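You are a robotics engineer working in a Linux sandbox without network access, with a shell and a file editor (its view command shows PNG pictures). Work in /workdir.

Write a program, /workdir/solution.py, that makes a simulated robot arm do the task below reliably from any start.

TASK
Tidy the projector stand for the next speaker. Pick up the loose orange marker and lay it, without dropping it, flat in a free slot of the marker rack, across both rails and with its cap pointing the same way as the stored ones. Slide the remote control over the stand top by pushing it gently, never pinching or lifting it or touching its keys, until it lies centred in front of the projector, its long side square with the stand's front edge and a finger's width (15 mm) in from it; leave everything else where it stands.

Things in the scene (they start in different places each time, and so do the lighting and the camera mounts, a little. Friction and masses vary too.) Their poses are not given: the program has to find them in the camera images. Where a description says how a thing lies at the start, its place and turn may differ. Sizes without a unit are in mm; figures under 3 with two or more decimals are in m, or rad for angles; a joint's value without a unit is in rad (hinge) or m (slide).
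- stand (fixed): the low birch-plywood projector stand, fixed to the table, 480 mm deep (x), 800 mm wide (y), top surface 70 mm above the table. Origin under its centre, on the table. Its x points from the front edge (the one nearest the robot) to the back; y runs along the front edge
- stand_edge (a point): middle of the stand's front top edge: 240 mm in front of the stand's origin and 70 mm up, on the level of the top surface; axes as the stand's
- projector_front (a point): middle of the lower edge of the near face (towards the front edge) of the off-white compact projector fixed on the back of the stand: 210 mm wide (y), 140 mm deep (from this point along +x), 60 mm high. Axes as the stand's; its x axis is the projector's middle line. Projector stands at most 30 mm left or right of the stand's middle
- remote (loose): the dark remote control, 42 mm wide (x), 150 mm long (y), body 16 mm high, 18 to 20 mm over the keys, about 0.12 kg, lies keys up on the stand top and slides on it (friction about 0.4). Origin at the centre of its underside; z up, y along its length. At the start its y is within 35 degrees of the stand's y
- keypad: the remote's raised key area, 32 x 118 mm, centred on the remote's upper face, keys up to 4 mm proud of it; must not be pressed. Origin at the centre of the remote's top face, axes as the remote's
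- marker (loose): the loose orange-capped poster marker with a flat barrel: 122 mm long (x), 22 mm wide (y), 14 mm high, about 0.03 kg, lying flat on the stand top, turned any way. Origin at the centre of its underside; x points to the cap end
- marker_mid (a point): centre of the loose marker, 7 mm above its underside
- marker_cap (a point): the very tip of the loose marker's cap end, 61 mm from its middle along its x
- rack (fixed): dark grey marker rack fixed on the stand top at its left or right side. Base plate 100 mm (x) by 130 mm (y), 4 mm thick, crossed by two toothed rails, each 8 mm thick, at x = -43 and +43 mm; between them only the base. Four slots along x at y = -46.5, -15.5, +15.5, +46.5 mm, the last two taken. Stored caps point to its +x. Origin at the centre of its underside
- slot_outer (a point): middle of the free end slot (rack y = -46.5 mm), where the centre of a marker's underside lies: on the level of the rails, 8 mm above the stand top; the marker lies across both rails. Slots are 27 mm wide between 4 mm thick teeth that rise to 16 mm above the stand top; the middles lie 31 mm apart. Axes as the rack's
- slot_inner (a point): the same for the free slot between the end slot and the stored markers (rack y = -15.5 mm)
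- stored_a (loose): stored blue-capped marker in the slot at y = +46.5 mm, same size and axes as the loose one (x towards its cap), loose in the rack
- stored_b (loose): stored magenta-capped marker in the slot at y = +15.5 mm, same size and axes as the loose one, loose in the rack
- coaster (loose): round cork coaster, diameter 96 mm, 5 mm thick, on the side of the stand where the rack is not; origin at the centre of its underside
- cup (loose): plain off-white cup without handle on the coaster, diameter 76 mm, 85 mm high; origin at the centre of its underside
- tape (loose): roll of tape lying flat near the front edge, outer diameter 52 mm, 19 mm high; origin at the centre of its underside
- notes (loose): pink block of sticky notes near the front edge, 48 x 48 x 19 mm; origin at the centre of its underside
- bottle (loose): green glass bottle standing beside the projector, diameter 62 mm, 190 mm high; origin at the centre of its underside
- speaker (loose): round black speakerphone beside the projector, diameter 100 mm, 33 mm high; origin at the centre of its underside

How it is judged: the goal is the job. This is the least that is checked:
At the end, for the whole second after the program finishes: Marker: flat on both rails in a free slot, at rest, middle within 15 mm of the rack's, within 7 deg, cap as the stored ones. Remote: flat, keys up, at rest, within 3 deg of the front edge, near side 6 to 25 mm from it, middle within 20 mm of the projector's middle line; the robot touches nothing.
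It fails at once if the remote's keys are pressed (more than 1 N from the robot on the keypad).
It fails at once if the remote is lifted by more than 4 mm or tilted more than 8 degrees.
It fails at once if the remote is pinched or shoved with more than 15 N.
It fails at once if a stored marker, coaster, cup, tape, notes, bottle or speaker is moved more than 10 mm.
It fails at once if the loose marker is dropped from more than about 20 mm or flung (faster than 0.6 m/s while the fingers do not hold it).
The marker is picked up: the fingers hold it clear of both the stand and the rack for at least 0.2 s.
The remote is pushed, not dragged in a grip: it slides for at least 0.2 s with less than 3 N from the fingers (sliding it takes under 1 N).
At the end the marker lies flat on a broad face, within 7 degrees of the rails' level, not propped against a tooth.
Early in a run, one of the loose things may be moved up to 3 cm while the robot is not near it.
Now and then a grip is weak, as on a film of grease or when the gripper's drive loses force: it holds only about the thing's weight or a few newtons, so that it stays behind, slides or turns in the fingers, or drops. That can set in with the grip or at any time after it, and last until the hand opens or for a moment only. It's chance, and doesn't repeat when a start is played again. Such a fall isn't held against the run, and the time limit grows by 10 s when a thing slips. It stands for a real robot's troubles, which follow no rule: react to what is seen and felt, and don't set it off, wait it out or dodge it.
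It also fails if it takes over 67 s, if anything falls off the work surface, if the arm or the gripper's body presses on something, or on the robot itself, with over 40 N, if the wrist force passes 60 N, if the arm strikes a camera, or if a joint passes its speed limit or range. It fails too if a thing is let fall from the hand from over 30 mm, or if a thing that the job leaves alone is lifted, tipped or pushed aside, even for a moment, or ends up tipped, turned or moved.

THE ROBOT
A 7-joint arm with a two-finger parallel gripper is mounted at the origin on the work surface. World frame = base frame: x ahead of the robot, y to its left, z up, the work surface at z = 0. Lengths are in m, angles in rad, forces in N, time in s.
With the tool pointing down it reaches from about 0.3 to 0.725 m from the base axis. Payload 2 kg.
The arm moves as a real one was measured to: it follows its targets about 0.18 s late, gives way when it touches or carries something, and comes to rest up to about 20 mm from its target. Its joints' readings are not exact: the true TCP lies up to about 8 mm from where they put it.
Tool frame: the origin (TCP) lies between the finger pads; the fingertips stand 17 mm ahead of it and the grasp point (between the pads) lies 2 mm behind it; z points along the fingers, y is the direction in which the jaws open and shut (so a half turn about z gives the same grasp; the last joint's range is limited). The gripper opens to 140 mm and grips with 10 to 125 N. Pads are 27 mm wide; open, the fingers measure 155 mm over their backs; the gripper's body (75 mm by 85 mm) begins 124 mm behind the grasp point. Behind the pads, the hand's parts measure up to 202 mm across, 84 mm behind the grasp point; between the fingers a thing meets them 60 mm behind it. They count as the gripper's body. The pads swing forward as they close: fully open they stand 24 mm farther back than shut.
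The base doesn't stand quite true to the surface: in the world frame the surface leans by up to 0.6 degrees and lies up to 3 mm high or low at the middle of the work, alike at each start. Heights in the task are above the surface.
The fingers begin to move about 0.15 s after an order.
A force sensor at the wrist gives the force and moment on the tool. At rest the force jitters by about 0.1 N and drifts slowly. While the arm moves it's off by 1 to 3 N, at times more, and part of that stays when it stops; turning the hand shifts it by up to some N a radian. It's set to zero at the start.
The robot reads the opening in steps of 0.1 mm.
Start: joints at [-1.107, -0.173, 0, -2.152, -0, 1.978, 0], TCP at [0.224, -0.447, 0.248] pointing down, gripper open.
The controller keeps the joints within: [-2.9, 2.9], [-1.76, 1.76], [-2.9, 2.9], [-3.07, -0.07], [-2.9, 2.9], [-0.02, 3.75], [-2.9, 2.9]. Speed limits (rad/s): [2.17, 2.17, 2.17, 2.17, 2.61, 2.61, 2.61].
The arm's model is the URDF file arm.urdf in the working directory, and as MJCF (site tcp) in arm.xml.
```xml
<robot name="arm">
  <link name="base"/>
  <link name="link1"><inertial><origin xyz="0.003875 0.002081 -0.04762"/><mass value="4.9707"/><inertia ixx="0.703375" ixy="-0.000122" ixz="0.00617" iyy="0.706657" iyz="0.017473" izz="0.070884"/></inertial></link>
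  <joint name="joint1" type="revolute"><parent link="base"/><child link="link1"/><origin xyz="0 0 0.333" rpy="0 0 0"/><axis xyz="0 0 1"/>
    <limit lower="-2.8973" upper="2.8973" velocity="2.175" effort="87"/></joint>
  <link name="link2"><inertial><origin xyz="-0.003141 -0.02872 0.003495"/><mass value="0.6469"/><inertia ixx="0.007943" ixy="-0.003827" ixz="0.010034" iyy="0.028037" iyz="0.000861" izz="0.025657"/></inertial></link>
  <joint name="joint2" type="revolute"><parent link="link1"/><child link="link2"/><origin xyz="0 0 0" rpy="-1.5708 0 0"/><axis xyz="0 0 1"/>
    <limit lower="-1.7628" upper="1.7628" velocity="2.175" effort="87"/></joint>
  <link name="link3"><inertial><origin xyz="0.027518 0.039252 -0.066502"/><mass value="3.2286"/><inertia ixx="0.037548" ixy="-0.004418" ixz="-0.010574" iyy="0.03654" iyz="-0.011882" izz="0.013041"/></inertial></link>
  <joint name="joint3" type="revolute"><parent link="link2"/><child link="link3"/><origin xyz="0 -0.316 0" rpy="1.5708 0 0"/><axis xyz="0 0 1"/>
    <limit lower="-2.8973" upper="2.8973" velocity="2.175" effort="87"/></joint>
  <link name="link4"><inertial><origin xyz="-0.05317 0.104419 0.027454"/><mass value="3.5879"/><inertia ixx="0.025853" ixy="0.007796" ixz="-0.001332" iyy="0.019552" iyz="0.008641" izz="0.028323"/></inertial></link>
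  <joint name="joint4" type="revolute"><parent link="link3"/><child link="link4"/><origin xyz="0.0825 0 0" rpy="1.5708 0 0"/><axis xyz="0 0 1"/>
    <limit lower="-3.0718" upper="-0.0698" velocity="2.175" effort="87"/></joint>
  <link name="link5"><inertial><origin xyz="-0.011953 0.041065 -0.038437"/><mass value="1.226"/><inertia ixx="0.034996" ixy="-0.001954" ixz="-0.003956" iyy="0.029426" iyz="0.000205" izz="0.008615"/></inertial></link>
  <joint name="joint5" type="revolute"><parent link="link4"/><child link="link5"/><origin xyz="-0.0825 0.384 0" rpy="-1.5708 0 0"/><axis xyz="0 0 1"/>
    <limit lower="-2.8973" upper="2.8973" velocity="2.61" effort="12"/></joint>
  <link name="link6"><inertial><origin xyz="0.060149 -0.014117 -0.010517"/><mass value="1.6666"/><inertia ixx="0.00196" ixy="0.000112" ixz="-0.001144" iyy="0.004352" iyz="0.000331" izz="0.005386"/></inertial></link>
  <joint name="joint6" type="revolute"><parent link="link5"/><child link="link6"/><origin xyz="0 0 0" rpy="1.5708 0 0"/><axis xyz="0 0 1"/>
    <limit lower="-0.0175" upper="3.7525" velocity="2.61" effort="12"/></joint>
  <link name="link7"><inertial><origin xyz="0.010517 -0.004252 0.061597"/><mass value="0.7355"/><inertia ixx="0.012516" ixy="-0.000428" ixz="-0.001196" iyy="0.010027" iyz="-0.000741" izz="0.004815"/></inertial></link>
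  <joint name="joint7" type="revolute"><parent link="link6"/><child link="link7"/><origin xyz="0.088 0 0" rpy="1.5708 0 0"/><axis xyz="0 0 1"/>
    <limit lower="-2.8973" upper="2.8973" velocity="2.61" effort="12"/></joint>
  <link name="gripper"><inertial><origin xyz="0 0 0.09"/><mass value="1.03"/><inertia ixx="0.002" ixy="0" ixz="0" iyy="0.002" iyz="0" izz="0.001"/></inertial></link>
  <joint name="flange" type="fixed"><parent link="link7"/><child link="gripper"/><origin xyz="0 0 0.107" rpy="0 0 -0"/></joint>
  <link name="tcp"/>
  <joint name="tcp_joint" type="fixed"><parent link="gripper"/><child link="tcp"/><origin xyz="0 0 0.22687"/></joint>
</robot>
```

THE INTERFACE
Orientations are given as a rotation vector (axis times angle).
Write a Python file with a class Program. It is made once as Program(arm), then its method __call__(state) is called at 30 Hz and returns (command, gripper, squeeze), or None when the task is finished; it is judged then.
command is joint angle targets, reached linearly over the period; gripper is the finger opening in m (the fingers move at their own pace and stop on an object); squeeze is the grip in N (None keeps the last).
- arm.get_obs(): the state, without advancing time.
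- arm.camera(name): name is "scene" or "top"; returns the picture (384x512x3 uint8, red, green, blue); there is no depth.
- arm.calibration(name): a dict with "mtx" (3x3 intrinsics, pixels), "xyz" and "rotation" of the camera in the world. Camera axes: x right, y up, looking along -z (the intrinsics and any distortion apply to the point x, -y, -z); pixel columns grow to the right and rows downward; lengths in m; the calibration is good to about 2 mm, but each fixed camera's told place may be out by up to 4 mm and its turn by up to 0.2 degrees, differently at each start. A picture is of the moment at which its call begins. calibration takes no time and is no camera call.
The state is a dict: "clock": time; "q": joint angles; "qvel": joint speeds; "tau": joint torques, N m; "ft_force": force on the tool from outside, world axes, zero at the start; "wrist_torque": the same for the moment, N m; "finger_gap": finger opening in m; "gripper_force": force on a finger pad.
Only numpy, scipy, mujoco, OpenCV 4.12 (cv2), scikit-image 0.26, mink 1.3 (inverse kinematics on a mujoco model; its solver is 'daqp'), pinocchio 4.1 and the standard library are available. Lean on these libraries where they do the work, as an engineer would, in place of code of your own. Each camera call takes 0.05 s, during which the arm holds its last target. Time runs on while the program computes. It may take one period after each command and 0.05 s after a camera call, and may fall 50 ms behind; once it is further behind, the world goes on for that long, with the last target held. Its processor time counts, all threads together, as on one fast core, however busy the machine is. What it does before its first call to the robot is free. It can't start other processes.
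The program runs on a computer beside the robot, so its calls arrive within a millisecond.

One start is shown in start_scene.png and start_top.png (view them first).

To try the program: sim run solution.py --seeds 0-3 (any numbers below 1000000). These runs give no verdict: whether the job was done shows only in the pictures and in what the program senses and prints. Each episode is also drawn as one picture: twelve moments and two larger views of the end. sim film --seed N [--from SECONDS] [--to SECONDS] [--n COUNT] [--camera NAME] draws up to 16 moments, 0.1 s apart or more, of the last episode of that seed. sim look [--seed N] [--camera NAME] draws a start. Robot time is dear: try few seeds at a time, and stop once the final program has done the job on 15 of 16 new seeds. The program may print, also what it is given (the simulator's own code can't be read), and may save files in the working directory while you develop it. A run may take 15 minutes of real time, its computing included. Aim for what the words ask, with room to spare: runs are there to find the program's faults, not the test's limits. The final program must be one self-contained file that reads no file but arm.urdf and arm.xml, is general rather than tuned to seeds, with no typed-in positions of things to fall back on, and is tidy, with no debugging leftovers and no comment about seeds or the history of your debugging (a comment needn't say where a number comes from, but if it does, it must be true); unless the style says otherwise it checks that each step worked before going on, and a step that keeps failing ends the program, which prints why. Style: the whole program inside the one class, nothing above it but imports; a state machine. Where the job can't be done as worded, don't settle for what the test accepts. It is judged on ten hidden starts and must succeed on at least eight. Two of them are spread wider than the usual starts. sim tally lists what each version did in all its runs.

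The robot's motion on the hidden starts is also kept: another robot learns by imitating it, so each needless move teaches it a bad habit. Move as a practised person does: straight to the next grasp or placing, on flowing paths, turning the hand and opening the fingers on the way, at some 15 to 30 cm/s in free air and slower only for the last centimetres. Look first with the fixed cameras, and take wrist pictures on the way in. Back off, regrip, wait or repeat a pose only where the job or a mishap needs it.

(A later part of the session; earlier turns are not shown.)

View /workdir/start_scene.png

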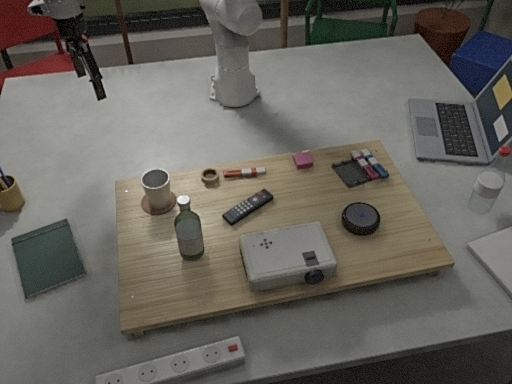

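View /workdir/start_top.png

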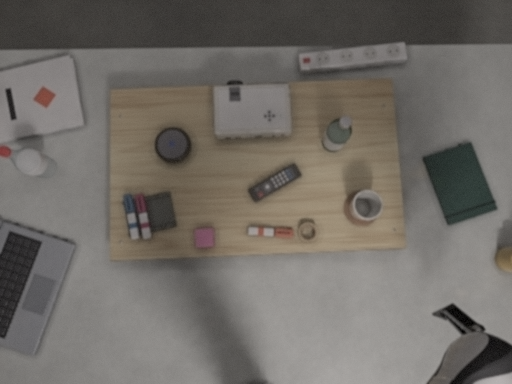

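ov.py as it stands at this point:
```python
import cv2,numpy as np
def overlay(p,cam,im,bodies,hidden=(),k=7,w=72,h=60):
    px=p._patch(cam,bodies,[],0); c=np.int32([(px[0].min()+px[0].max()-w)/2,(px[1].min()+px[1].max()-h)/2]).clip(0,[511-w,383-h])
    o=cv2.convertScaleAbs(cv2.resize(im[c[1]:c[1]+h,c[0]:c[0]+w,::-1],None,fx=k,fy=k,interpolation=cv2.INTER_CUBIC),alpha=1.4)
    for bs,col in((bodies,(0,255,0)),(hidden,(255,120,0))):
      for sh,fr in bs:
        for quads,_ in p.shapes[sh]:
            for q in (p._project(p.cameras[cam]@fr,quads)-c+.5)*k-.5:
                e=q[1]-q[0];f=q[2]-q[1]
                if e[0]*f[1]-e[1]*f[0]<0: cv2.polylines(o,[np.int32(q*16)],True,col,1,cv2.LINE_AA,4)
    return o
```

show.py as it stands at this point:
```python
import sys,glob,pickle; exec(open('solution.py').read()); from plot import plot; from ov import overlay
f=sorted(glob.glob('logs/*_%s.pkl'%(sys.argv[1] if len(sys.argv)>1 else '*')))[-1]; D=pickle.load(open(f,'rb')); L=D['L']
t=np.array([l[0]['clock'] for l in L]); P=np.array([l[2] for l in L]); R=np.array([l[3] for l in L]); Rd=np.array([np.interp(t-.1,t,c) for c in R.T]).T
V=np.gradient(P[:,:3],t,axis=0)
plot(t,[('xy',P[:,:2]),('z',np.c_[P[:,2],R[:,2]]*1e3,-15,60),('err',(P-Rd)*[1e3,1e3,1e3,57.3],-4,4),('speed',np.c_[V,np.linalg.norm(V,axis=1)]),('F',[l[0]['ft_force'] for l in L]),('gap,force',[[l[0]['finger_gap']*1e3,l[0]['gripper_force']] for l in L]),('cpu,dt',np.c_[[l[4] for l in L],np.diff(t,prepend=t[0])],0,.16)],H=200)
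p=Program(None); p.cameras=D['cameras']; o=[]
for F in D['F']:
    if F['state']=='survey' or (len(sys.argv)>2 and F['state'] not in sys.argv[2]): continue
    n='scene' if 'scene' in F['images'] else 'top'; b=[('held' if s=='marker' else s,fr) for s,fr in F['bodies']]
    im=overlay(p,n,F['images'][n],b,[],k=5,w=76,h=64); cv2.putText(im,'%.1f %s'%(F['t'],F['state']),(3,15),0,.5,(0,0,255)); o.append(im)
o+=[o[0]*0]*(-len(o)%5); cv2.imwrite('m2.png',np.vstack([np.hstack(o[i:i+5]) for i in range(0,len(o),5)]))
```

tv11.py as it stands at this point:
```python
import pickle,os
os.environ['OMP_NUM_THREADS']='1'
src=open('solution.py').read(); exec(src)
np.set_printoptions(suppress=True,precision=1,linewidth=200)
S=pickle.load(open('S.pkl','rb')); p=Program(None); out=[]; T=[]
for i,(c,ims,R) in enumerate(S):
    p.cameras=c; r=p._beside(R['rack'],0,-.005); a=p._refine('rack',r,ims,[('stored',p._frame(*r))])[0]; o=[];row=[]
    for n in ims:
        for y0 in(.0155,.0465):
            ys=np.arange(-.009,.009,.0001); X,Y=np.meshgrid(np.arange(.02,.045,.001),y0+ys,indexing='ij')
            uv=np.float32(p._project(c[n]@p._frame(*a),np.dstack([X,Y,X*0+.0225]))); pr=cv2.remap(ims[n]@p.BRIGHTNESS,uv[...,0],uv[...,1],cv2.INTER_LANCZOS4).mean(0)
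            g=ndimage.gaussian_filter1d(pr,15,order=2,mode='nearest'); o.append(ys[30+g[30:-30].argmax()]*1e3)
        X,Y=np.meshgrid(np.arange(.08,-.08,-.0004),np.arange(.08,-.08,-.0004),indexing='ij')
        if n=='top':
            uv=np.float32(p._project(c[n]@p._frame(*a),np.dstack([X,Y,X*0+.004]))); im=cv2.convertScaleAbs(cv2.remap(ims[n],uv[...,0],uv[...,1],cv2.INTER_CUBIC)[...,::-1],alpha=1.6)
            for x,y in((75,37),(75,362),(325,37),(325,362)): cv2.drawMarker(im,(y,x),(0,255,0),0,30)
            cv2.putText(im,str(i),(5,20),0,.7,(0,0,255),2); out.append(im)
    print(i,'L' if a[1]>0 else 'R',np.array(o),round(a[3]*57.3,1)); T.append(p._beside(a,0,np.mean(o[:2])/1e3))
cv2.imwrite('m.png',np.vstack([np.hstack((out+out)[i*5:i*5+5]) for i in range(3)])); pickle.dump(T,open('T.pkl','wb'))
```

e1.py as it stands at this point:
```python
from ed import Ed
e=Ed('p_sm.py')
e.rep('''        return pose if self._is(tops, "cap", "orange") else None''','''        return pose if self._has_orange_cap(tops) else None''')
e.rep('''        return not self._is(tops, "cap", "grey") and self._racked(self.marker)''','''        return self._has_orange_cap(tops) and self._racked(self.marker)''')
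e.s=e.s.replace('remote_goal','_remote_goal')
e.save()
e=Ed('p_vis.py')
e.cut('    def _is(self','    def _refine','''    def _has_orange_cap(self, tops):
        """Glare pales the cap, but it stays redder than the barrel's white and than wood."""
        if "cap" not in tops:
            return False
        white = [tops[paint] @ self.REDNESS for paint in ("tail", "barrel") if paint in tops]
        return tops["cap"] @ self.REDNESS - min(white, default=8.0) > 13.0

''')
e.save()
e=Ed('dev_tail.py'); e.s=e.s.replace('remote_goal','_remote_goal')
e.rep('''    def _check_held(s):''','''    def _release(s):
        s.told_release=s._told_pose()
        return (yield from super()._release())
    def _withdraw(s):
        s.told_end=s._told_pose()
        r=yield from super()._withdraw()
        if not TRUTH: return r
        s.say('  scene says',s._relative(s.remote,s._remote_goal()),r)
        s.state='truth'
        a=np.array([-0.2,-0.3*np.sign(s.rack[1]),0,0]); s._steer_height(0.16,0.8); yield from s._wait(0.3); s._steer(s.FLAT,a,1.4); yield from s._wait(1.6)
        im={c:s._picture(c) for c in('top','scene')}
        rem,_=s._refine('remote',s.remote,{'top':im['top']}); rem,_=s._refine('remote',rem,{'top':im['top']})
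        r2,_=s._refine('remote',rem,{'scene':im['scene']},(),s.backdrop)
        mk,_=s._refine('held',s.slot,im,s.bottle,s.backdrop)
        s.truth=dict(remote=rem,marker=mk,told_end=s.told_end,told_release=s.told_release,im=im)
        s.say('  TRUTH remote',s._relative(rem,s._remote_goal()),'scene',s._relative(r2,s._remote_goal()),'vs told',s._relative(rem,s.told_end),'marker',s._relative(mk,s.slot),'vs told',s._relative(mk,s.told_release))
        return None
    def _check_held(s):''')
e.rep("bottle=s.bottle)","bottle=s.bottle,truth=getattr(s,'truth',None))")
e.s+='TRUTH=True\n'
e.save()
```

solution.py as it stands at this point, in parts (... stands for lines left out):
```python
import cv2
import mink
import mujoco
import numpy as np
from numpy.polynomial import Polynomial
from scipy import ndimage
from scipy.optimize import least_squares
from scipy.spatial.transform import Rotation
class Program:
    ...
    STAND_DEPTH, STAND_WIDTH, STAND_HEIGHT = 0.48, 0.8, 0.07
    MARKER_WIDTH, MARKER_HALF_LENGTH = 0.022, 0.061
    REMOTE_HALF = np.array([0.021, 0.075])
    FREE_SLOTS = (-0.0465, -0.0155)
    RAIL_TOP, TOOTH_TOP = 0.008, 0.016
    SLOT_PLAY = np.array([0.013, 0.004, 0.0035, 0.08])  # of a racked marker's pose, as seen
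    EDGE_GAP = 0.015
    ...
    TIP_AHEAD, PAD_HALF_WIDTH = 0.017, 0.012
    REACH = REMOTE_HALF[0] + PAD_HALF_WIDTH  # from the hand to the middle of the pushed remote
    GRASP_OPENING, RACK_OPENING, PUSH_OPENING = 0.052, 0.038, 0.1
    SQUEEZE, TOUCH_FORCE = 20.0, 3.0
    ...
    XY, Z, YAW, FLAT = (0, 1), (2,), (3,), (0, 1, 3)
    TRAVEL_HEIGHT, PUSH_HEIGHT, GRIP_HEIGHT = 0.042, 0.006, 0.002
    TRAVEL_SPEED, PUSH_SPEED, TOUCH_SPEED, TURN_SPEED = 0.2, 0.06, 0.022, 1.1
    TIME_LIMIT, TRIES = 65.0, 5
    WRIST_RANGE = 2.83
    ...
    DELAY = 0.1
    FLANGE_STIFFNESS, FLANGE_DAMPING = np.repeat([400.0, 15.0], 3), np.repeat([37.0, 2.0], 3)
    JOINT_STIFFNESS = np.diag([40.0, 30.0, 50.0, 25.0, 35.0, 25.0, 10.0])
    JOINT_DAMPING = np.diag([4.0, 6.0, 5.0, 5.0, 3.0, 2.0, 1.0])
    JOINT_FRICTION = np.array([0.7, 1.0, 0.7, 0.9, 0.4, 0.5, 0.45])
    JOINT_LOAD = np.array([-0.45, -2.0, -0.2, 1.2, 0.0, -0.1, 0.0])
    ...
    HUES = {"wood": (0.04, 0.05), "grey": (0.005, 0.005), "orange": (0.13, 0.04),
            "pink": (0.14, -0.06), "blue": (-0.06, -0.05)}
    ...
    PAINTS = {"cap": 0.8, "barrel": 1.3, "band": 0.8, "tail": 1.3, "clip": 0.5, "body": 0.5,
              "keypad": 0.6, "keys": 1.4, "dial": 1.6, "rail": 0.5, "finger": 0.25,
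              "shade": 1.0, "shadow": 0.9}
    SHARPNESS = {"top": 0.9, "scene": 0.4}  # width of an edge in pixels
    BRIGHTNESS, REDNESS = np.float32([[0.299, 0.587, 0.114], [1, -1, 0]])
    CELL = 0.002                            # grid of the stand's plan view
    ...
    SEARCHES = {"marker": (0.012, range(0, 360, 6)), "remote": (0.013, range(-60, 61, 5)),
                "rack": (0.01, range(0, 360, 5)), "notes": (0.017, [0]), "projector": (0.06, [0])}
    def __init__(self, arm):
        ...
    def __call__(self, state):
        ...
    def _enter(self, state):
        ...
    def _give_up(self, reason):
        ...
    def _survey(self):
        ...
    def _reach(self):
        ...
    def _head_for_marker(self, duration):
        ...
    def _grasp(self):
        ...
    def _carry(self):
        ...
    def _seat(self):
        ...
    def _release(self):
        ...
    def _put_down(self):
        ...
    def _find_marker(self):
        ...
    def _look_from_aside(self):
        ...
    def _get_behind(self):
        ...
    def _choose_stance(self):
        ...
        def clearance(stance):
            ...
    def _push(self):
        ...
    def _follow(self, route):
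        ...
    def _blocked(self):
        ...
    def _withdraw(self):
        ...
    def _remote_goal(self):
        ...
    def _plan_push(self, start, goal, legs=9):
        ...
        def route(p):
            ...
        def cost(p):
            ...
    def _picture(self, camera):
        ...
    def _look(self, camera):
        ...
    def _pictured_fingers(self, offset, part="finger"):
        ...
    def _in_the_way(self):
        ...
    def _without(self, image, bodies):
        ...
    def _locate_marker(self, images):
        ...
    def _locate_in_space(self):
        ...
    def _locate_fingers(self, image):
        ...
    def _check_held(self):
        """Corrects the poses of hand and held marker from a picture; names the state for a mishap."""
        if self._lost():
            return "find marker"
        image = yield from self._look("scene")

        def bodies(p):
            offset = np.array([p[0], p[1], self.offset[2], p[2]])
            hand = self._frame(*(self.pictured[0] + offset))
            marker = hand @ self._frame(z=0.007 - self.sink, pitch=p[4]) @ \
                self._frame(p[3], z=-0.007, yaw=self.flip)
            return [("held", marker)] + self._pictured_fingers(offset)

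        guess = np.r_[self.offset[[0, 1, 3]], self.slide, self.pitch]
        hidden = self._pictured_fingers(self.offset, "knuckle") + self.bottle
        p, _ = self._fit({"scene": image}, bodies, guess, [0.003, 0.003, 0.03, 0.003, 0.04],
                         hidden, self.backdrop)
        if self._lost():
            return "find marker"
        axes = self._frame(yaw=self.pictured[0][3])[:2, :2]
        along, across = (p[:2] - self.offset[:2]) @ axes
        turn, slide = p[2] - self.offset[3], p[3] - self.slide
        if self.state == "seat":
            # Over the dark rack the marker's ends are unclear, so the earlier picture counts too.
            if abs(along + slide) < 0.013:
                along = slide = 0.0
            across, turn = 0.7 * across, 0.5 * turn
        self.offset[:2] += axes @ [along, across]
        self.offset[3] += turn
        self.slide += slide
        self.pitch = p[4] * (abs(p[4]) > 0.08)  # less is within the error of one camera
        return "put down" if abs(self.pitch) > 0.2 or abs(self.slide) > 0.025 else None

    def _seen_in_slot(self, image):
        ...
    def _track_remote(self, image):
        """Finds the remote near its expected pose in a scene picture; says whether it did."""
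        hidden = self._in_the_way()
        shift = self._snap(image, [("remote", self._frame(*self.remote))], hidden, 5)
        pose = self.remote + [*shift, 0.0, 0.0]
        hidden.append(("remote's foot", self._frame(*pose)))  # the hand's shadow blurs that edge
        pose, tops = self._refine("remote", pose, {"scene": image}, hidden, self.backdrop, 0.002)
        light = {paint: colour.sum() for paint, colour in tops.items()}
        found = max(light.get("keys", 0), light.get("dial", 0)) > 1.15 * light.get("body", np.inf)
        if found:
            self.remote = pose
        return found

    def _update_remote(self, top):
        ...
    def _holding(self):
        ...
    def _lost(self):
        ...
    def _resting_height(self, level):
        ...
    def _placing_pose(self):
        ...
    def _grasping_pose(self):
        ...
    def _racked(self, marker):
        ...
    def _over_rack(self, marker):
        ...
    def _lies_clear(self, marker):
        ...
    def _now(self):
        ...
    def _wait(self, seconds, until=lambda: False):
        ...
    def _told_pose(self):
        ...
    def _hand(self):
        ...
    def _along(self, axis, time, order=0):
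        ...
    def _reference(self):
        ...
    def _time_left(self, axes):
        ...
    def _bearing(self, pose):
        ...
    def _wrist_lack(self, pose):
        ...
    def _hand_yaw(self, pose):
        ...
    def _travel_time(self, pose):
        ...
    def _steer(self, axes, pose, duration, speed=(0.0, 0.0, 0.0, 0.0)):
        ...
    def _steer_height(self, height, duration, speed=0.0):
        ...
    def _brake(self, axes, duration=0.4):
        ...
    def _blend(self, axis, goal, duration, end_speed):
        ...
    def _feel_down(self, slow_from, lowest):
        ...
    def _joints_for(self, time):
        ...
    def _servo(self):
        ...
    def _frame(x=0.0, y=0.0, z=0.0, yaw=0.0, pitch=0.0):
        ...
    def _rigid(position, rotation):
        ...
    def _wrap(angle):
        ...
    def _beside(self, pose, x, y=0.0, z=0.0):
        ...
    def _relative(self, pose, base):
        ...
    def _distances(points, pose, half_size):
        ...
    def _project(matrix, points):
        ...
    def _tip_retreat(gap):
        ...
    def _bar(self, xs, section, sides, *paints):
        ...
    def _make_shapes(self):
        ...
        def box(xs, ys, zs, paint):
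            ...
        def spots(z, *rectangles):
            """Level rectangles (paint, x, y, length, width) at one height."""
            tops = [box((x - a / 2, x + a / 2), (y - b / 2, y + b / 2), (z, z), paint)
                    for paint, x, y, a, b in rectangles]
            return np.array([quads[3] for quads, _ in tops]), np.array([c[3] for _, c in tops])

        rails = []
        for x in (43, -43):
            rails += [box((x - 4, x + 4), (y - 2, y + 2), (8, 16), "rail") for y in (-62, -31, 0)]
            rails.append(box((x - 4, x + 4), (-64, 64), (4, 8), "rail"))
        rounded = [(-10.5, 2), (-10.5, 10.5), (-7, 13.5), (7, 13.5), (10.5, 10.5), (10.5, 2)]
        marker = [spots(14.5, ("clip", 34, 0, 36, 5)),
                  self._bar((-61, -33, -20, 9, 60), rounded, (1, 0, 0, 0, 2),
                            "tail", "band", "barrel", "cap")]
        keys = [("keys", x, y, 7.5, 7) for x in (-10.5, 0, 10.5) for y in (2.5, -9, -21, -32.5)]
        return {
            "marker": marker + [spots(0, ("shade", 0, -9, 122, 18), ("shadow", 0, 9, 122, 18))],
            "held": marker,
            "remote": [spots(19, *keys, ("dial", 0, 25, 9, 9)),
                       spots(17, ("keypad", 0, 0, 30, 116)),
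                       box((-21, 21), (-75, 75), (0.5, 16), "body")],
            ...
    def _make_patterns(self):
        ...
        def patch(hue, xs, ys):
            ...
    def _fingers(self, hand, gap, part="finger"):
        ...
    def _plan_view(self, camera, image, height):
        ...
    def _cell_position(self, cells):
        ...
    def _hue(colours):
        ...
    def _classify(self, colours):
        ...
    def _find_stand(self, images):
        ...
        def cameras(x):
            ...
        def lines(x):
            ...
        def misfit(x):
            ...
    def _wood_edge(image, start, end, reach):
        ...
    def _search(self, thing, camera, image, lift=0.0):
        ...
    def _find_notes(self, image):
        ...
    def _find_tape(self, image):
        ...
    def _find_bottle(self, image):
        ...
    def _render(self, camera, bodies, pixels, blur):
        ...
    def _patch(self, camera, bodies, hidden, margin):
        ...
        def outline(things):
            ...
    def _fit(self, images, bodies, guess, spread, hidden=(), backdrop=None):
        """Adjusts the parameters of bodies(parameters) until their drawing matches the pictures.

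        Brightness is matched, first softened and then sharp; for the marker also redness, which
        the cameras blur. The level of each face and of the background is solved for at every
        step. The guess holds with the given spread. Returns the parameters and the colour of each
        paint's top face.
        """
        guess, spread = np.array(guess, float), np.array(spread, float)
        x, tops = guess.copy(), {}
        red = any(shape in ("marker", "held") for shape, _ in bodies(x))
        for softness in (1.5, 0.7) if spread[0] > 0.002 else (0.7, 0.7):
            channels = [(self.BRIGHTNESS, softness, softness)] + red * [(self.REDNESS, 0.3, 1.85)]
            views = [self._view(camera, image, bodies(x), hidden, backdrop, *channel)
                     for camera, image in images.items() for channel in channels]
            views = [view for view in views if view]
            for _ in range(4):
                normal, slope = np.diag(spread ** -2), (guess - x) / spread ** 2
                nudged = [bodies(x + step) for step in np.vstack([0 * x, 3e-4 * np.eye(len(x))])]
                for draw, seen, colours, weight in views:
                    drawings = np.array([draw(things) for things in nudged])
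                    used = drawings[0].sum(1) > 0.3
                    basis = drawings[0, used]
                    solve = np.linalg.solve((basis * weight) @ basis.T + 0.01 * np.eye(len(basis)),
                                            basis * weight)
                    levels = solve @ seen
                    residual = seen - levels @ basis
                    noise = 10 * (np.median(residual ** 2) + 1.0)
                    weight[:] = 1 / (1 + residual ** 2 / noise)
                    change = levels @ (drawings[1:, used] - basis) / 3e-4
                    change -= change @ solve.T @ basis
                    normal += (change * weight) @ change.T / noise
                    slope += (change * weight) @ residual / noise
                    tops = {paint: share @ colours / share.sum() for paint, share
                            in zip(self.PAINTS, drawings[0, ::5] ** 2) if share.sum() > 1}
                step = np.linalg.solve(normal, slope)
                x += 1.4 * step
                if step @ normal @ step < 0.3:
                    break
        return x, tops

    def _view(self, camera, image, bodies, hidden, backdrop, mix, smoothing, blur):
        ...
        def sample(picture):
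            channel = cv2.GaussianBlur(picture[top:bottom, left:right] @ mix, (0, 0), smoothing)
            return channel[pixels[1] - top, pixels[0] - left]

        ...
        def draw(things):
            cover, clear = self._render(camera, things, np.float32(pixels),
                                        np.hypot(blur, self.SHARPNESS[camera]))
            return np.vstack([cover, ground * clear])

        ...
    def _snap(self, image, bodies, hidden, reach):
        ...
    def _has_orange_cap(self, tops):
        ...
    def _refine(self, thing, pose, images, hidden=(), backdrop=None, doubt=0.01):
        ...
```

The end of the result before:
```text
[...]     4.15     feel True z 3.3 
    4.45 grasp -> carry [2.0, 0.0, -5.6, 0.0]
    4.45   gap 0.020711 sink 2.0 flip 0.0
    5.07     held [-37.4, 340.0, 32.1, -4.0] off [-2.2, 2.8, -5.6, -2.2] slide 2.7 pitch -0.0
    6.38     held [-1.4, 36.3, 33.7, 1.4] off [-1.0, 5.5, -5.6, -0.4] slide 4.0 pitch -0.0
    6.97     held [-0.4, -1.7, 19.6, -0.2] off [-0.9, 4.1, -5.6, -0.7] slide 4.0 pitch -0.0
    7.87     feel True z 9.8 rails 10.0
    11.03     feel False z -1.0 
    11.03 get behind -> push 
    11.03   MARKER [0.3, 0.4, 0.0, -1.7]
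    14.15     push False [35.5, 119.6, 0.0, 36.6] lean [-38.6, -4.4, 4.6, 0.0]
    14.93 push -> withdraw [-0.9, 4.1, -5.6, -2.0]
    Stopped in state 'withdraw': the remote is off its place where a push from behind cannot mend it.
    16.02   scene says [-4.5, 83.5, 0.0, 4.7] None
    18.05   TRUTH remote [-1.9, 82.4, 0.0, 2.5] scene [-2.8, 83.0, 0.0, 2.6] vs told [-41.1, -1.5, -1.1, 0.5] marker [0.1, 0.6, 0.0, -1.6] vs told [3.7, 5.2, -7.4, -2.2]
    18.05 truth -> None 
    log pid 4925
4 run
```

```bash
cd /workdir && sim tally | tail -3; cat > zt.py <<'E'
import sys,glob,pickle; exec(open('solution.py').read()); from ov import overlay
o=[]
for pid in sys.argv[1:]:
    D=pickle.load(open(glob.glob('logs/*_%s.pkl'%pid)[0],'rb')); p=Program(None); p.cameras=D['cameras']; T=D['truth']
    b=[('remote',p._frame(*T['remote']))]
    W=[F for F in D['F'] if F['state']=='withdraw'][-1]
    p2=Program(None); p2.cameras=p.cameras; p2._patch=lambda c,*a:p._patch(c,b,[],0)
    o.append(np.hstack([overlay(p,'scene',W['images']['scene'],b,[],k=9,w=60,h=36),overlay(p2,'scene',W['images']['scene'],[],[],k=9,w=60,h=36),overlay(p,'top',np.uint8(T['im']['top']),b,[],k=6,w=90,h=54)]))
cv2.imwrite('m2.png',np.vstack(o))
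E
python zt.py 4924 4923 4927 4925
```

View /workdir/m2.png

```text
version 7, dev.py: 6 runs, on seeds 22-27; peak wrist force 8 N, highest fall 0 mm, largest shift of a thing to be left alone 0 mm
version 8, dev.py: 4 runs, on seeds 24,27-29; peak wrist force 8 N, highest fall 17 mm, largest shift of a thing to be left alone 144 mm
The program as it stands hasn't run.
```

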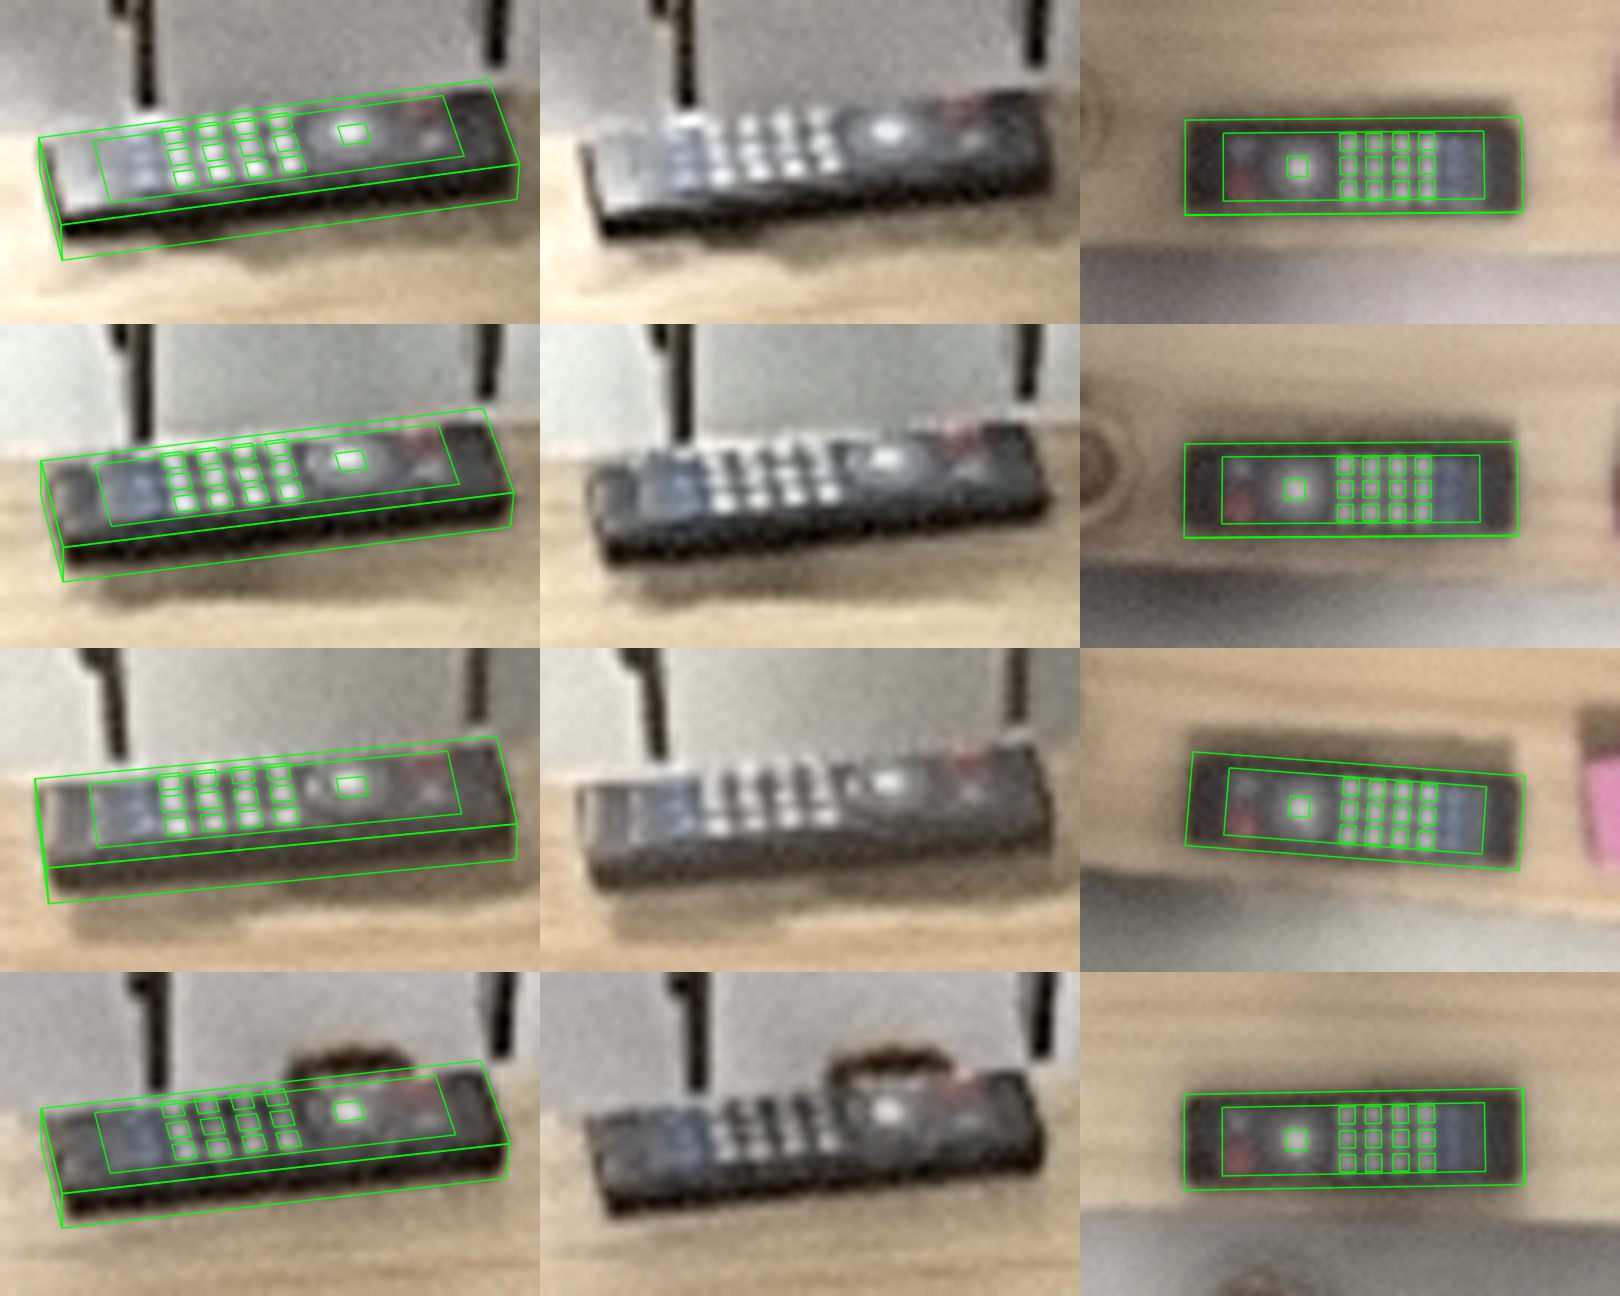

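```bash
cd /workdir && cat > var4.py <<'E'
import os; os.environ['OMP_NUM_THREADS']='1'
import glob,pickle,sys,numpy as np,refit
from multiprocessing import Pool
np.set_printoptions(suppress=True,precision=1,linewidth=250)
src=open('solution.py').read(); Ds=[pickle.load(open(f,'rb')) for f in sorted(glob.glob('logs/*'))]
def use(reps):
    s=src
    for a,b in reps: assert a in s,a; s=s.replace(a,b)
    g={}; exec(s,g); refit.Program=g['Program']
def remote(v):
    name,reps=v; use(reps); rng=np.random.default_rng(0); Y=[];S=[];W=[];Wy=[]
    for D in Ds:
        o=[]; Fs=[F for F in D['F'] if F['state']=='push'][3:]
        for F in Fs:
            h=F['pictured'][0]+F['offset']*[1,1,1,0]
            if refit.Program(None)._relative(np.r_[F['x'][:2],0,0],h)[0]<-.044: continue
            p=refit.setup(D,F); g=p._beside(h*[1,1,0,1],-.034); g[1]=F['x'][1]; p.remote=g+rng.normal(size=4)*[.002,.002,0,.015]
            p._track_remote(np.float32(F['images']['scene'])); o.append((p._relative(p.remote,F['pictured'][0])*[1e3,1e3,1,57.3])[[0,3]])
        if len(o)<3: continue
        o=np.array(o); Y.append(o.mean(0)[1]); S.append(o.std(0))
        F=[F for F in D['F'] if F['state']=='withdraw']
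        if not F: continue
        F=F[0]; p=refit.setup(D,F); p.remote=np.r_[F['x'][:2],0,F['pictured'][0][3]]; p._track_remote(np.float32(F['images']['scene']))
        Wy.append((p.remote[3]-F['pictured'][0][3])*57.3)
        if D.get('truth'): W.append((p._relative(p.remote,D['truth']['remote'])*[1e3,1e3,1,57.3])[[0,3]])
    return '%-16s sd in run %s yaw %.1f+-%.1f wd yaw %.1f+-%.1f  truth %s\n      %s\n      %s'%(name,np.round(np.mean(S,0),2).tolist(),np.mean(Y),np.std(Y),np.mean(Wy),np.std(Wy),np.round(W,1).tolist(),np.array(Y),np.array(Wy))
def G(g): return ("picture[top:bottom, left:right] @ mix, (0, 0), smoothing)","(lambda c: 100*(c/100)**%g if mix[1]>0 else c)(picture[top:bottom, left:right] @ mix), (0, 0), smoothing)"%g)
RAMP=("            return np.vstack([cover, ground * clear])","""            ramp=(pixels[0]-pixels[0].mean())/pixels[0].std()
            return np.vstack([cover, ground * clear, clear*(ramp+2), clear*ramp**2, (1-clear)*(ramp+2), (1-clear)*ramp**2])""")
TP=("zip(self.PAINTS, drawings[0, ::5] ** 2)","zip(self.PAINTS, drawings[0, ::5] ** 2)")
NF=('''        hidden.append(("remote's foot", self._frame(*pose)))''','        pass')
SM=('box((-21, 21), (-75, 75), (0.5, 16), "body")','box((-20, 20), (-73.5, 73.5), (2, 15), "body")')
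DET=('("dial", 0, 25, 9, 9)),','("dial", 0, 25, 9, 9),("band",0,-48,28,16),("tail",-8,48,8,8),("tail",8,48,8,8)), spots(18.5,("barrel",0,25,22,22)),')
if __name__=='__main__':
    V=[('base',[]),('g2',[G(2)]),('ramp',[RAMP]),('g2 ramp',[G(2),RAMP]),('g2 ramp nofoot',[G(2),RAMP,NF]),('ramp nofoot',[RAMP,NF]),('ramp small',[RAMP,SM]),('ramp small det',[RAMP,SM,DET]),('g2 ramp det',[G(2),RAMP,DET]),('ramp small det nf',[RAMP,SM,DET,NF]),('g1.5 ramp small det',[G(1.5),RAMP,SM,DET]),('small',[SM])]
    print(*Pool(4).map(remote,V),sep='\n')
E
python var4.py
```

```text
base             sd in run [1.01, 1.03] yaw -2.5+-0.9 wd yaw -1.4+-1.9  truth [[-4.5, 1.9], [-1.6, -0.3], [-2.1, 2.0], [-0.2, 2.6]]
      [-3.3 -2.3 -2.4 -2.5 -1.3 -1.2 -3.8 -2.9 -1.2 -2.3 -3.1 -2.4 -1.6 -3.5 -2.2 -3.6 -1.2 -3.4]
      [-2.6 -4.5 -3.7 -4.  -0.1 -0.6 -3.  -2.5 -0.4 -2.9 -2.6  1.3 -2.2 -1.1  1.2 -1.   2.5  0.5]
g2               sd in run [1.0, 1.08] yaw -2.2+-0.8 wd yaw -1.1+-2.2  truth [[-3.5, 2.5], [0.0, -0.2], [-0.9, 3.5], [0.3, 2.8]]
      [-2.6 -2.2 -2.  -2.4 -0.6 -1.  -2.6 -2.5 -0.9 -2.3 -2.6 -2.3 -1.5 -3.4 -2.1 -3.7 -1.2 -3.2]
      [-2.3 -4.2 -3.1 -4.5  0.7 -0.7 -2.2 -2.4 -0.6 -2.6 -2.5  1.7 -1.9 -1.   1.7 -0.9  4.   0.7]
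ramp             sd in run [0.99, 1.09] yaw -2.8+-0.8 wd yaw -3.0+-1.4  truth [[-2.0, -3.8], [-0.2, -2.8], [-0.6, 1.1], [0.6, -0.4]]
      [-3.4 -2.4 -2.1 -2.6 -3.1 -2.3 -2.4 -2.7 -2.5 -2.1 -3.  -3.4 -2.3 -3.8 -3.2 -4.2 -0.8 -3.7]
      [-2.1 -4.  -3.8 -4.2 -4.  -3.5 -3.  -3.  -3.3 -2.  -3.1 -4.5 -1.9 -3.5 -4.5 -3.4  1.7 -2.6]
g2 ramp          sd in run [0.95, 0.98] yaw -2.3+-0.7 wd yaw -2.6+-1.6  truth [[-2.1, -3.9], [1.2, -1.9], [0.4, 2.2], [1.6, 0.9]]
      [-2.5 -2.2 -1.7 -2.3 -1.5 -1.6 -1.6 -2.2 -1.6 -1.9 -2.4 -2.9 -2.  -3.4 -2.7 -3.8 -1.1 -3.6]
      [-1.9 -3.5 -3.2 -4.4 -4.6 -2.7 -2.4 -2.8 -2.6 -2.1 -2.8 -4.6 -1.3 -2.6 -4.6 -2.6  2.7 -1.3]
g2 ramp nofoot   sd in run [1.66, 1.41] yaw -1.7+-1.1 wd yaw -1.7+-1.5  truth [[-2.5, -0.9], [0.4, 1.5], [-0.9, -0.1], [5.4, -0.4]]
      [-1.5 -4.1 -1.5 -1.9 -1.4 -0.7 -3.6 -2.5 -0.3 -2.1 -2.6 -0.3 -1.9 -0.7 -0.2 -1.1 -2.  -2.9]
      [-2.8 -3.8 -3.  -2.6 -3.2 -0.2 -3.3 -2.4  0.3 -0.6 -2.5 -1.6 -2.2  0.9 -1.6  0.8  0.5 -2.5]
ramp nofoot      sd in run [1.53, 1.1] yaw -2.2+-0.8 wd yaw -2.1+-1.4  truth [[-3.3, -1.2], [-1.4, 0.3], [-2.1, -0.2], [2.7, -0.8]]
      [-2.  -3.  -1.8 -2.6 -2.  -1.1 -3.9 -2.7 -0.8 -2.1 -3.1 -1.2 -2.2 -1.9 -1.1 -2.2 -2.2 -3.4]
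      [-2.9 -3.8 -3.6 -3.4 -3.  -0.6 -4.6 -2.4 -0.3 -0.7 -2.5 -1.9 -2.4 -0.4 -2.  -0.3  0.3 -2.9]
ramp small       sd in run [0.77, 0.66] yaw -2.0+-0.4 wd yaw -2.2+-1.0  truth [[-1.9, -2.6], [0.7, -0.8], [-0.3, 0.4], [0.1, 0.1]]
      [-1.9 -2.1 -1.3 -2.  -2.  -1.5 -2.9 -2.1 -1.7 -1.6 -2.3 -2.  -2.1 -2.1 -1.6 -2.3 -1.5 -2.3]
      [-2.3 -2.2 -2.5 -2.5 -3.  -2.1 -3.1 -2.7 -1.9 -1.4 -2.7 -3.3 -1.6 -1.5 -3.4 -1.4  1.  -2. ]
ramp small det   sd in run [0.74, 0.62] yaw -1.8+-0.4 wd yaw -2.2+-0.9  truth [[-1.7, -2.8], [0.1, -1.5], [-0.4, 0.4], [0.0, 0.3]]
      [-1.9 -1.9 -1.2 -1.5 -2.  -1.5 -2.7 -1.9 -1.6 -1.6 -2.2 -1.8 -2.1 -2.1 -1.6 -1.9 -1.1 -2.1]
      [-2.2 -2.2 -2.6 -2.3 -2.  -1.9 -3.1 -2.6 -1.7 -1.3 -2.7 -3.4 -1.7 -2.3 -3.5 -2.2  1.  -1.9]
g2 ramp det      sd in run [0.91, 0.95] yaw -2.1+-0.6 wd yaw -2.4+-1.6  truth [[-2.0, -3.8], [0.7, -1.2], [0.3, 2.1], [1.1, 1.3]]
      [-2.7 -1.9 -1.6 -2.  -1.9 -1.5 -1.7 -2.  -1.4 -1.8 -2.3 -2.6 -2.  -2.9 -2.5 -3.1 -0.9 -3.2]
      [-1.7 -4.6 -3.3 -4.  -2.4 -3.1 -2.4 -2.7 -2.2 -2.1 -2.7 -4.5 -1.5 -1.9 -4.5 -1.8  2.7 -0.9]
ramp small det nf sd in run [0.92, 0.81] yaw -2.0+-0.7 wd yaw -1.8+-1.0  truth [[-2.0, -0.9], [0.3, 0.1], [-0.2, -0.1], [2.1, -0.4]]
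      [-2.1 -3.  -1.4 -2.  -1.9 -1.7 -3.2 -2.5 -1.3 -1.9 -3.1 -1.  -2.1 -1.1 -1.1 -1.3 -1.9 -2.8]
      [-2.6 -2.6 -2.7 -2.6 -2.5 -1.  -3.3 -2.3 -0.7 -0.9 -2.5 -1.6 -2.4 -0.7 -1.6 -0.6  0.5 -2.6]
g1.5 ramp small det sd in run [0.74, 0.62] yaw -1.6+-0.3 wd yaw -1.9+-1.0  truth [[-1.8, -2.7], [0.3, -1.2], [0.1, 0.8], [0.1, 0.8]]
      [-1.6 -1.7 -1.1 -1.3 -1.5 -1.3 -2.4 -1.8 -1.4 -1.4 -2.  -1.5 -1.9 -1.8 -1.3 -1.7 -1.2 -2. ]
      [-2.  -2.  -2.5 -2.3 -1.2 -1.7 -2.7 -2.6 -1.5 -1.4 -2.6 -3.3 -1.4 -1.9 -3.4 -1.9  1.3 -1.4]
small            sd in run [0.78, 0.64] yaw -1.9+-0.5 wd yaw -1.3+-1.3  truth [[-2.8, 1.5], [0.5, -0.5], [-0.3, 0.8], [-0.4, 2.1]]
      [-1.9 -1.8 -1.8 -1.9 -1.2 -1.2 -3.3 -2.3 -1.1 -1.8 -2.5 -1.5 -1.6 -2.2 -1.2 -2.5 -1.3 -2.2]
      [-2.6 -3.  -1.3 -2.5 -0.6 -0.8 -3.1 -2.3 -0.6 -1.8 -2.4  0.8 -2.  -1.2  0.7 -1.2  1.3 -0. ]
```

```bash
cd /workdir && cat > v5.py <<'E'
from var4 import *
def held(v):
    name,reps=v; use(reps); rng=np.random.default_rng(0); out=[]; sd=[];df=[]
    for D in Ds:
        Fs=[F for F in D['F'] if F['state'] in('carry','seat') and np.linalg.norm(F['pictured'][0][:2]-D['slot'][:2])<.09][:3]
        o=[]
        for F in Fs:
            r=[]
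            for k in range(2):
                p=refit.setup(D,F); p.state='carry'; p.offset[[0,1]]=F['x'][:2]+rng.normal(size=2)*[.002,.002]; p.offset[3]=-.02; p.slide=p.pitch=0
                refit.drive(p._check_held()); h=F['pictured'][0]; m=p._relative(p._beside(h+p.offset,p.slide),h); r.append([m[0]*1e3,m[1]*1e3,p.offset[3]*57.3,p.slide*1e3])
            o.append(np.mean(r,0)); sd.append(np.std(r,0))
        if len(o)>1:
            o=np.array(o); df.append(o[1]-o[0]); out.append('%.1f/%.1f'%tuple(o[:2,1])+('(%.1f)'%(p._relative(D['truth']['marker'],D['truth']['told_release'])[1]*1e3) if D.get('truth') else ''))
    return '%-14s rep %s diff mean %s sd %s\n    %s'%(name,np.mean(sd,0).round(2).tolist(),np.mean(df,0),np.std(df,0).round(2).tolist(),' '.join(out))
FIX=("[0.003, 0.003, 0.03, 0.003, 0.04]","[0.003, 0.003, 0.001, 0.003, 0.04]")
FIX2=("[0.003, 0.003, 0.03, 0.003, 0.04]","[0.003, 0.003, 0.001, 0.0005, 0.04]")
FIX3=("[0.003, 0.003, 0.03, 0.003, 0.04]","[0.003, 0.003, 0.001, 0.001, 0.01]")
V=[('base',[]),('fix',[FIX]),('fix ramp',[FIX,RAMP]),('fix g1.5',[FIX,G(1.5)]),('fix2',[FIX2]),('fix3',[FIX3]),('fix g1.5 ramp',[FIX,RAMP,G(1.5)]),('ramp',[RAMP])]
print(*Pool(4).map(held,V),sep='\n')
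SM2=(SM[0],'box((-19.5, 19.5), (-73, 73), (2.5, 14.5), "body")')
SM3=(SM[0],'box((-19, 19), (-72.5, 72.5), (2, 15.5), "body")')
R1=(RAMP[0],RAMP[1].replace(", clear*ramp**2","").replace(", (1-clear)*ramp**2",""))
V=[('sm2',[RAMP,SM2,DET]),('sm3',[RAMP,SM3,DET]),('sm2 nf',[RAMP,SM2,DET,NF]),('lin',[R1,SM,DET]),('lin sm2',[R1,SM2,DET]),('lin sm2 nf',[R1,SM2,DET,NF]),('sm2 only',[SM2,DET]),('sm2 only nf',[SM2,DET,NF])]
print(*Pool(4).map(remote,V),sep='\n')
E
python v5.py
```

```text
base           rep [0.17, 0.12, 0.2, 0.28] diff mean [ 1.   0.7 -0.3 -1.1] sd [5.05, 1.47, 1.37, 3.75]
    6.9/8.9 -2.1/-0.8 0.1/-0.4 0.9/1.2 -1.2/-2.9 6.6/5.9 3.2/4.6 6.2/7.7 6.2/6.1 2.4/2.1 5.9/8.0 2.3/4.9 8.7/7.3 4.3/5.5 1.6/4.5(3.3) 3.9/5.6(5.5) 5.6/3.5(5.2) 7.5/9.1(4.4)
fix            rep [0.16, 0.08, 0.0, 0.29] diff mean [ 0.9  0.7 -0.  -1.1] sd [5.06, 1.53, 0.01, 3.86]
    6.9/8.7 -2.2/-1.0 -1.0/-0.4 1.6/1.8 -1.5/-3.2 6.4/6.1 3.4/4.4 6.3/7.7 6.3/6.4 2.5/1.6 6.1/8.1 1.9/5.0 8.6/7.0 4.1/6.2 1.7/4.3(3.3) 3.8/6.2(5.5) 5.9/3.6(5.2) 8.6/9.2(4.4)
fix ramp       rep [0.19, 0.11, 0.0, 0.21] diff mean [ 0.1  0.8  0.  -1.3] sd [4.07, 1.57, 0.01, 2.73]
    6.7/8.7 -2.3/-0.2 -1.3/0.4 1.3/1.9 -1.6/-3.1 5.6/4.6 2.8/4.5 6.3/8.6 5.4/4.7 2.3/2.0 5.9/8.6 1.7/4.4 8.5/6.9 3.9/4.6 1.3/4.0(3.3) 3.6/4.9(5.5) 5.5/3.4(5.2) 7.7/8.6(4.4)
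fix g1.5       rep [0.19, 0.1, 0.0, 0.33] diff mean [ 0.8  0.8 -0.  -1.1] sd [5.03, 1.55, 0.01, 3.77]
    6.7/8.8 -2.2/-0.5 -1.1/-0.3 1.5/1.8 -1.4/-3.1 6.4/6.2 3.5/4.6 6.3/7.8 6.2/6.6 2.3/1.5 5.9/8.1 2.2/5.3 8.5/6.8 4.0/5.9 1.7/4.6(3.3) 3.9/5.8(5.5) 5.9/3.6(5.2) 8.6/9.2(4.4)
fix2           rep [0.24, 0.09, 0.0, 0.02] diff mean [ 1.6  0.9 -0.  -0. ] sd [3.36, 1.71, 0.01, 0.34]
    7.3/9.3 -1.5/-0.9 -1.2/0.0 1.9/1.8 -1.6/-3.1 6.5/6.1 3.4/4.6 6.1/8.1 6.3/6.3 2.3/1.6 6.0/8.7 2.0/5.8 8.6/6.9 4.0/6.2 1.6/5.0(3.3) 3.7/6.2(5.5) 6.4/4.4(5.2) 8.8/9.2(4.4)
fix3           rep [0.17, 0.08, 0.0, 0.07] diff mean [ 2.   1.  -0.  -0.1] sd [3.72, 1.69, 0.01, 1.29]
    6.7/9.2 -2.1/-0.9 -1.1/0.6 1.9/1.7 -1.8/-3.1 6.4/6.2 3.3/4.5 6.2/8.4 6.3/6.5 2.2/1.3 6.1/8.7 2.1/5.6 8.1/6.9 3.7/6.3 1.7/4.9(3.3) 3.5/6.3(5.5) 5.9/4.0(5.2) 8.8/9.2(4.4)
fix g1.5 ramp  rep [0.23, 0.11, 0.0, 0.26] diff mean [-0.   0.8  0.  -1.2] sd [4.2, 1.64, 0.01, 2.77]
    6.7/8.8 -2.4/-0.0 -1.3/0.5 1.2/2.0 -1.6/-3.1 5.5/4.5 2.7/4.6 6.2/8.6 5.2/4.7 2.2/1.9 5.7/8.6 1.8/4.9 8.4/6.8 4.0/4.3 1.4/4.4(3.3) 3.7/4.7(5.5) 5.4/3.3(5.2) 8.1/8.5(4.4)
ramp           rep [0.25, 0.16, 0.22, 0.26] diff mean [ 0.1  0.7  0.1 -1.3] sd [4.28, 1.37, 1.55, 2.98]
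    6.7/8.6 -2.3/-0.1 -0.8/0.3 0.9/1.4 -1.5/-2.7 5.6/4.5 2.7/4.7 6.3/8.0 5.2/4.8 2.1/2.0 6.1/8.3 2.1/4.6 8.6/7.2 4.2/4.4 1.5/4.1(3.3) 3.9/4.6(5.5) 5.3/3.8(5.2) 6.9/8.1(4.4)
sm2              sd in run [0.69, 0.52] yaw -1.6+-0.4 wd yaw -1.8+-0.8  truth [[-1.6, -2.2], [1.0, -0.6], [-0.0, 0.3], [-0.1, 0.5]]
      [-1.7 -1.9 -1.1 -1.3 -1.7 -1.3 -2.6 -1.8 -1.5 -1.6 -2.1 -1.4 -2.  -1.5 -1.2 -1.7 -1.5 -1.7]
      [-2.4 -1.9 -2.1 -1.9 -1.5 -1.6 -2.7 -2.3 -1.4 -1.3 -2.4 -2.9 -1.6 -1.3 -2.9 -1.3  0.8 -1.6]
sm3              sd in run [0.72, 0.51] yaw -1.7+-0.4 wd yaw -1.8+-0.8  truth [[-1.3, -2.0], [1.2, -0.6], [0.3, 0.3], [0.0, 0.5]]
      [-1.7 -1.9 -1.1 -1.4 -1.5 -1.3 -2.7 -1.9 -1.5 -1.7 -2.1 -1.3 -2.  -1.5 -1.3 -1.7 -1.5 -1.8]
      [-2.  -2.1 -2.4 -1.9 -1.7 -1.5 -2.8 -2.4 -1.3 -1.4 -2.4 -2.7 -1.7 -1.3 -2.7 -1.3  0.9 -1.6]
sm2 nf           sd in run [0.74, 0.73] yaw -1.9+-0.6 wd yaw -1.7+-0.9  truth [[-1.5, -0.8], [1.0, -0.2], [0.7, -0.1], [0.6, -0.2]]
      [-2.1 -2.9 -1.1 -1.8 -1.9 -1.8 -3.  -2.6 -1.5 -2.2 -2.7 -0.9 -2.1 -1.1 -1.  -1.2 -1.8 -2.5]
      [-2.7 -2.3 -2.2 -2.5 -2.4 -0.9 -3.  -2.3 -0.7 -0.7 -2.4 -1.5 -2.4 -0.9 -1.5 -0.8  0.4 -2.4]
lin              sd in run [0.73, 0.62] yaw -1.8+-0.4 wd yaw -2.2+-1.0  truth [[-1.4, -2.9], [-0.1, -1.7], [-0.5, 0.4], [-0.1, 0.1]]
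      [-2.  -1.8 -1.3 -1.4 -2.  -1.5 -2.8 -1.9 -1.6 -1.6 -2.2 -1.7 -1.8 -2.3 -1.5 -2.2 -1.  -2.1]
      [-2.1 -2.3 -2.5 -2.5 -2.5 -2.  -3.  -2.6 -1.7 -1.2 -2.6 -3.7 -1.8 -2.4 -3.7 -2.3  1.  -2. ]
lin sm2          sd in run [0.69, 0.52] yaw -1.6+-0.4 wd yaw -1.9+-0.9  truth [[-1.3, -2.4], [0.8, -0.6], [-0.0, 0.3], [-0.3, 0.4]]
      [-1.7 -1.8 -1.1 -1.3 -1.7 -1.4 -2.8 -1.8 -1.5 -1.5 -2.1 -1.3 -1.7 -1.6 -1.1 -1.8 -1.2 -1.7]
      [-2.3 -1.9 -2.  -2.  -2.  -1.6 -2.7 -2.3 -1.4 -1.2 -2.4 -3.2 -1.8 -1.3 -3.2 -1.3  0.8 -1.7]
lin sm2 nf       sd in run [0.79, 0.76] yaw -1.8+-0.7 wd yaw -1.6+-0.9  truth [[-1.1, -1.1], [1.0, 0.0], [0.8, -0.0], [2.0, 0.0]]
      [-1.9 -2.9 -1.4 -1.2 -1.9 -1.8 -3.2 -2.5 -1.5 -2.2 -2.9 -0.8 -1.5 -0.8 -0.9 -0.7 -1.6 -2.2]
      [-2.6 -2.6 -2.1 -1.2 -2.4 -0.9 -3.1 -2.2 -0.6 -0.7 -2.2 -1.8 -2.3 -0.7 -1.8 -0.6  0.5 -2.1]
sm2 only         sd in run [0.71, 0.52] yaw -1.6+-0.4 wd yaw -1.3+-1.0  truth [[-1.0, 0.5], [1.0, -0.5], [0.2, 0.6], [-0.4, 1.6]]
      [-1.8 -1.7 -1.3 -1.3 -1.2 -1.2 -2.8 -2.  -1.2 -1.5 -2.2 -1.1 -1.6 -1.5 -1.  -1.8 -1.2 -1.6]
      [-2.7 -2.3 -1.6 -1.7 -0.7 -1.1 -2.7 -2.1 -0.9 -1.6 -2.2 -0.1 -2.  -1.2 -0.2 -1.2  1.2 -0.5]
sm2 only nf      sd in run [0.82, 0.88] yaw -2.1+-0.8 wd yaw -1.7+-0.9  truth [[0.2, -0.7], [2.1, -0.5], [0.7, -0.2], [2.1, -0.2]]
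      [-1.7 -2.5 -1.6 -2.6 -2.  -1.1 -3.6 -3.  -1.1 -1.9 -3.4 -0.9 -2.1 -2.2 -1.  -2.3 -1.7 -2.6]
      [-2.5 -2.9 -2.5 -1.4 -1.7 -0.5 -3.2 -2.1 -0.3 -0.7 -2.1 -1.5 -2.8 -1.2 -1.5 -1.2  0.4 -2.4]
```

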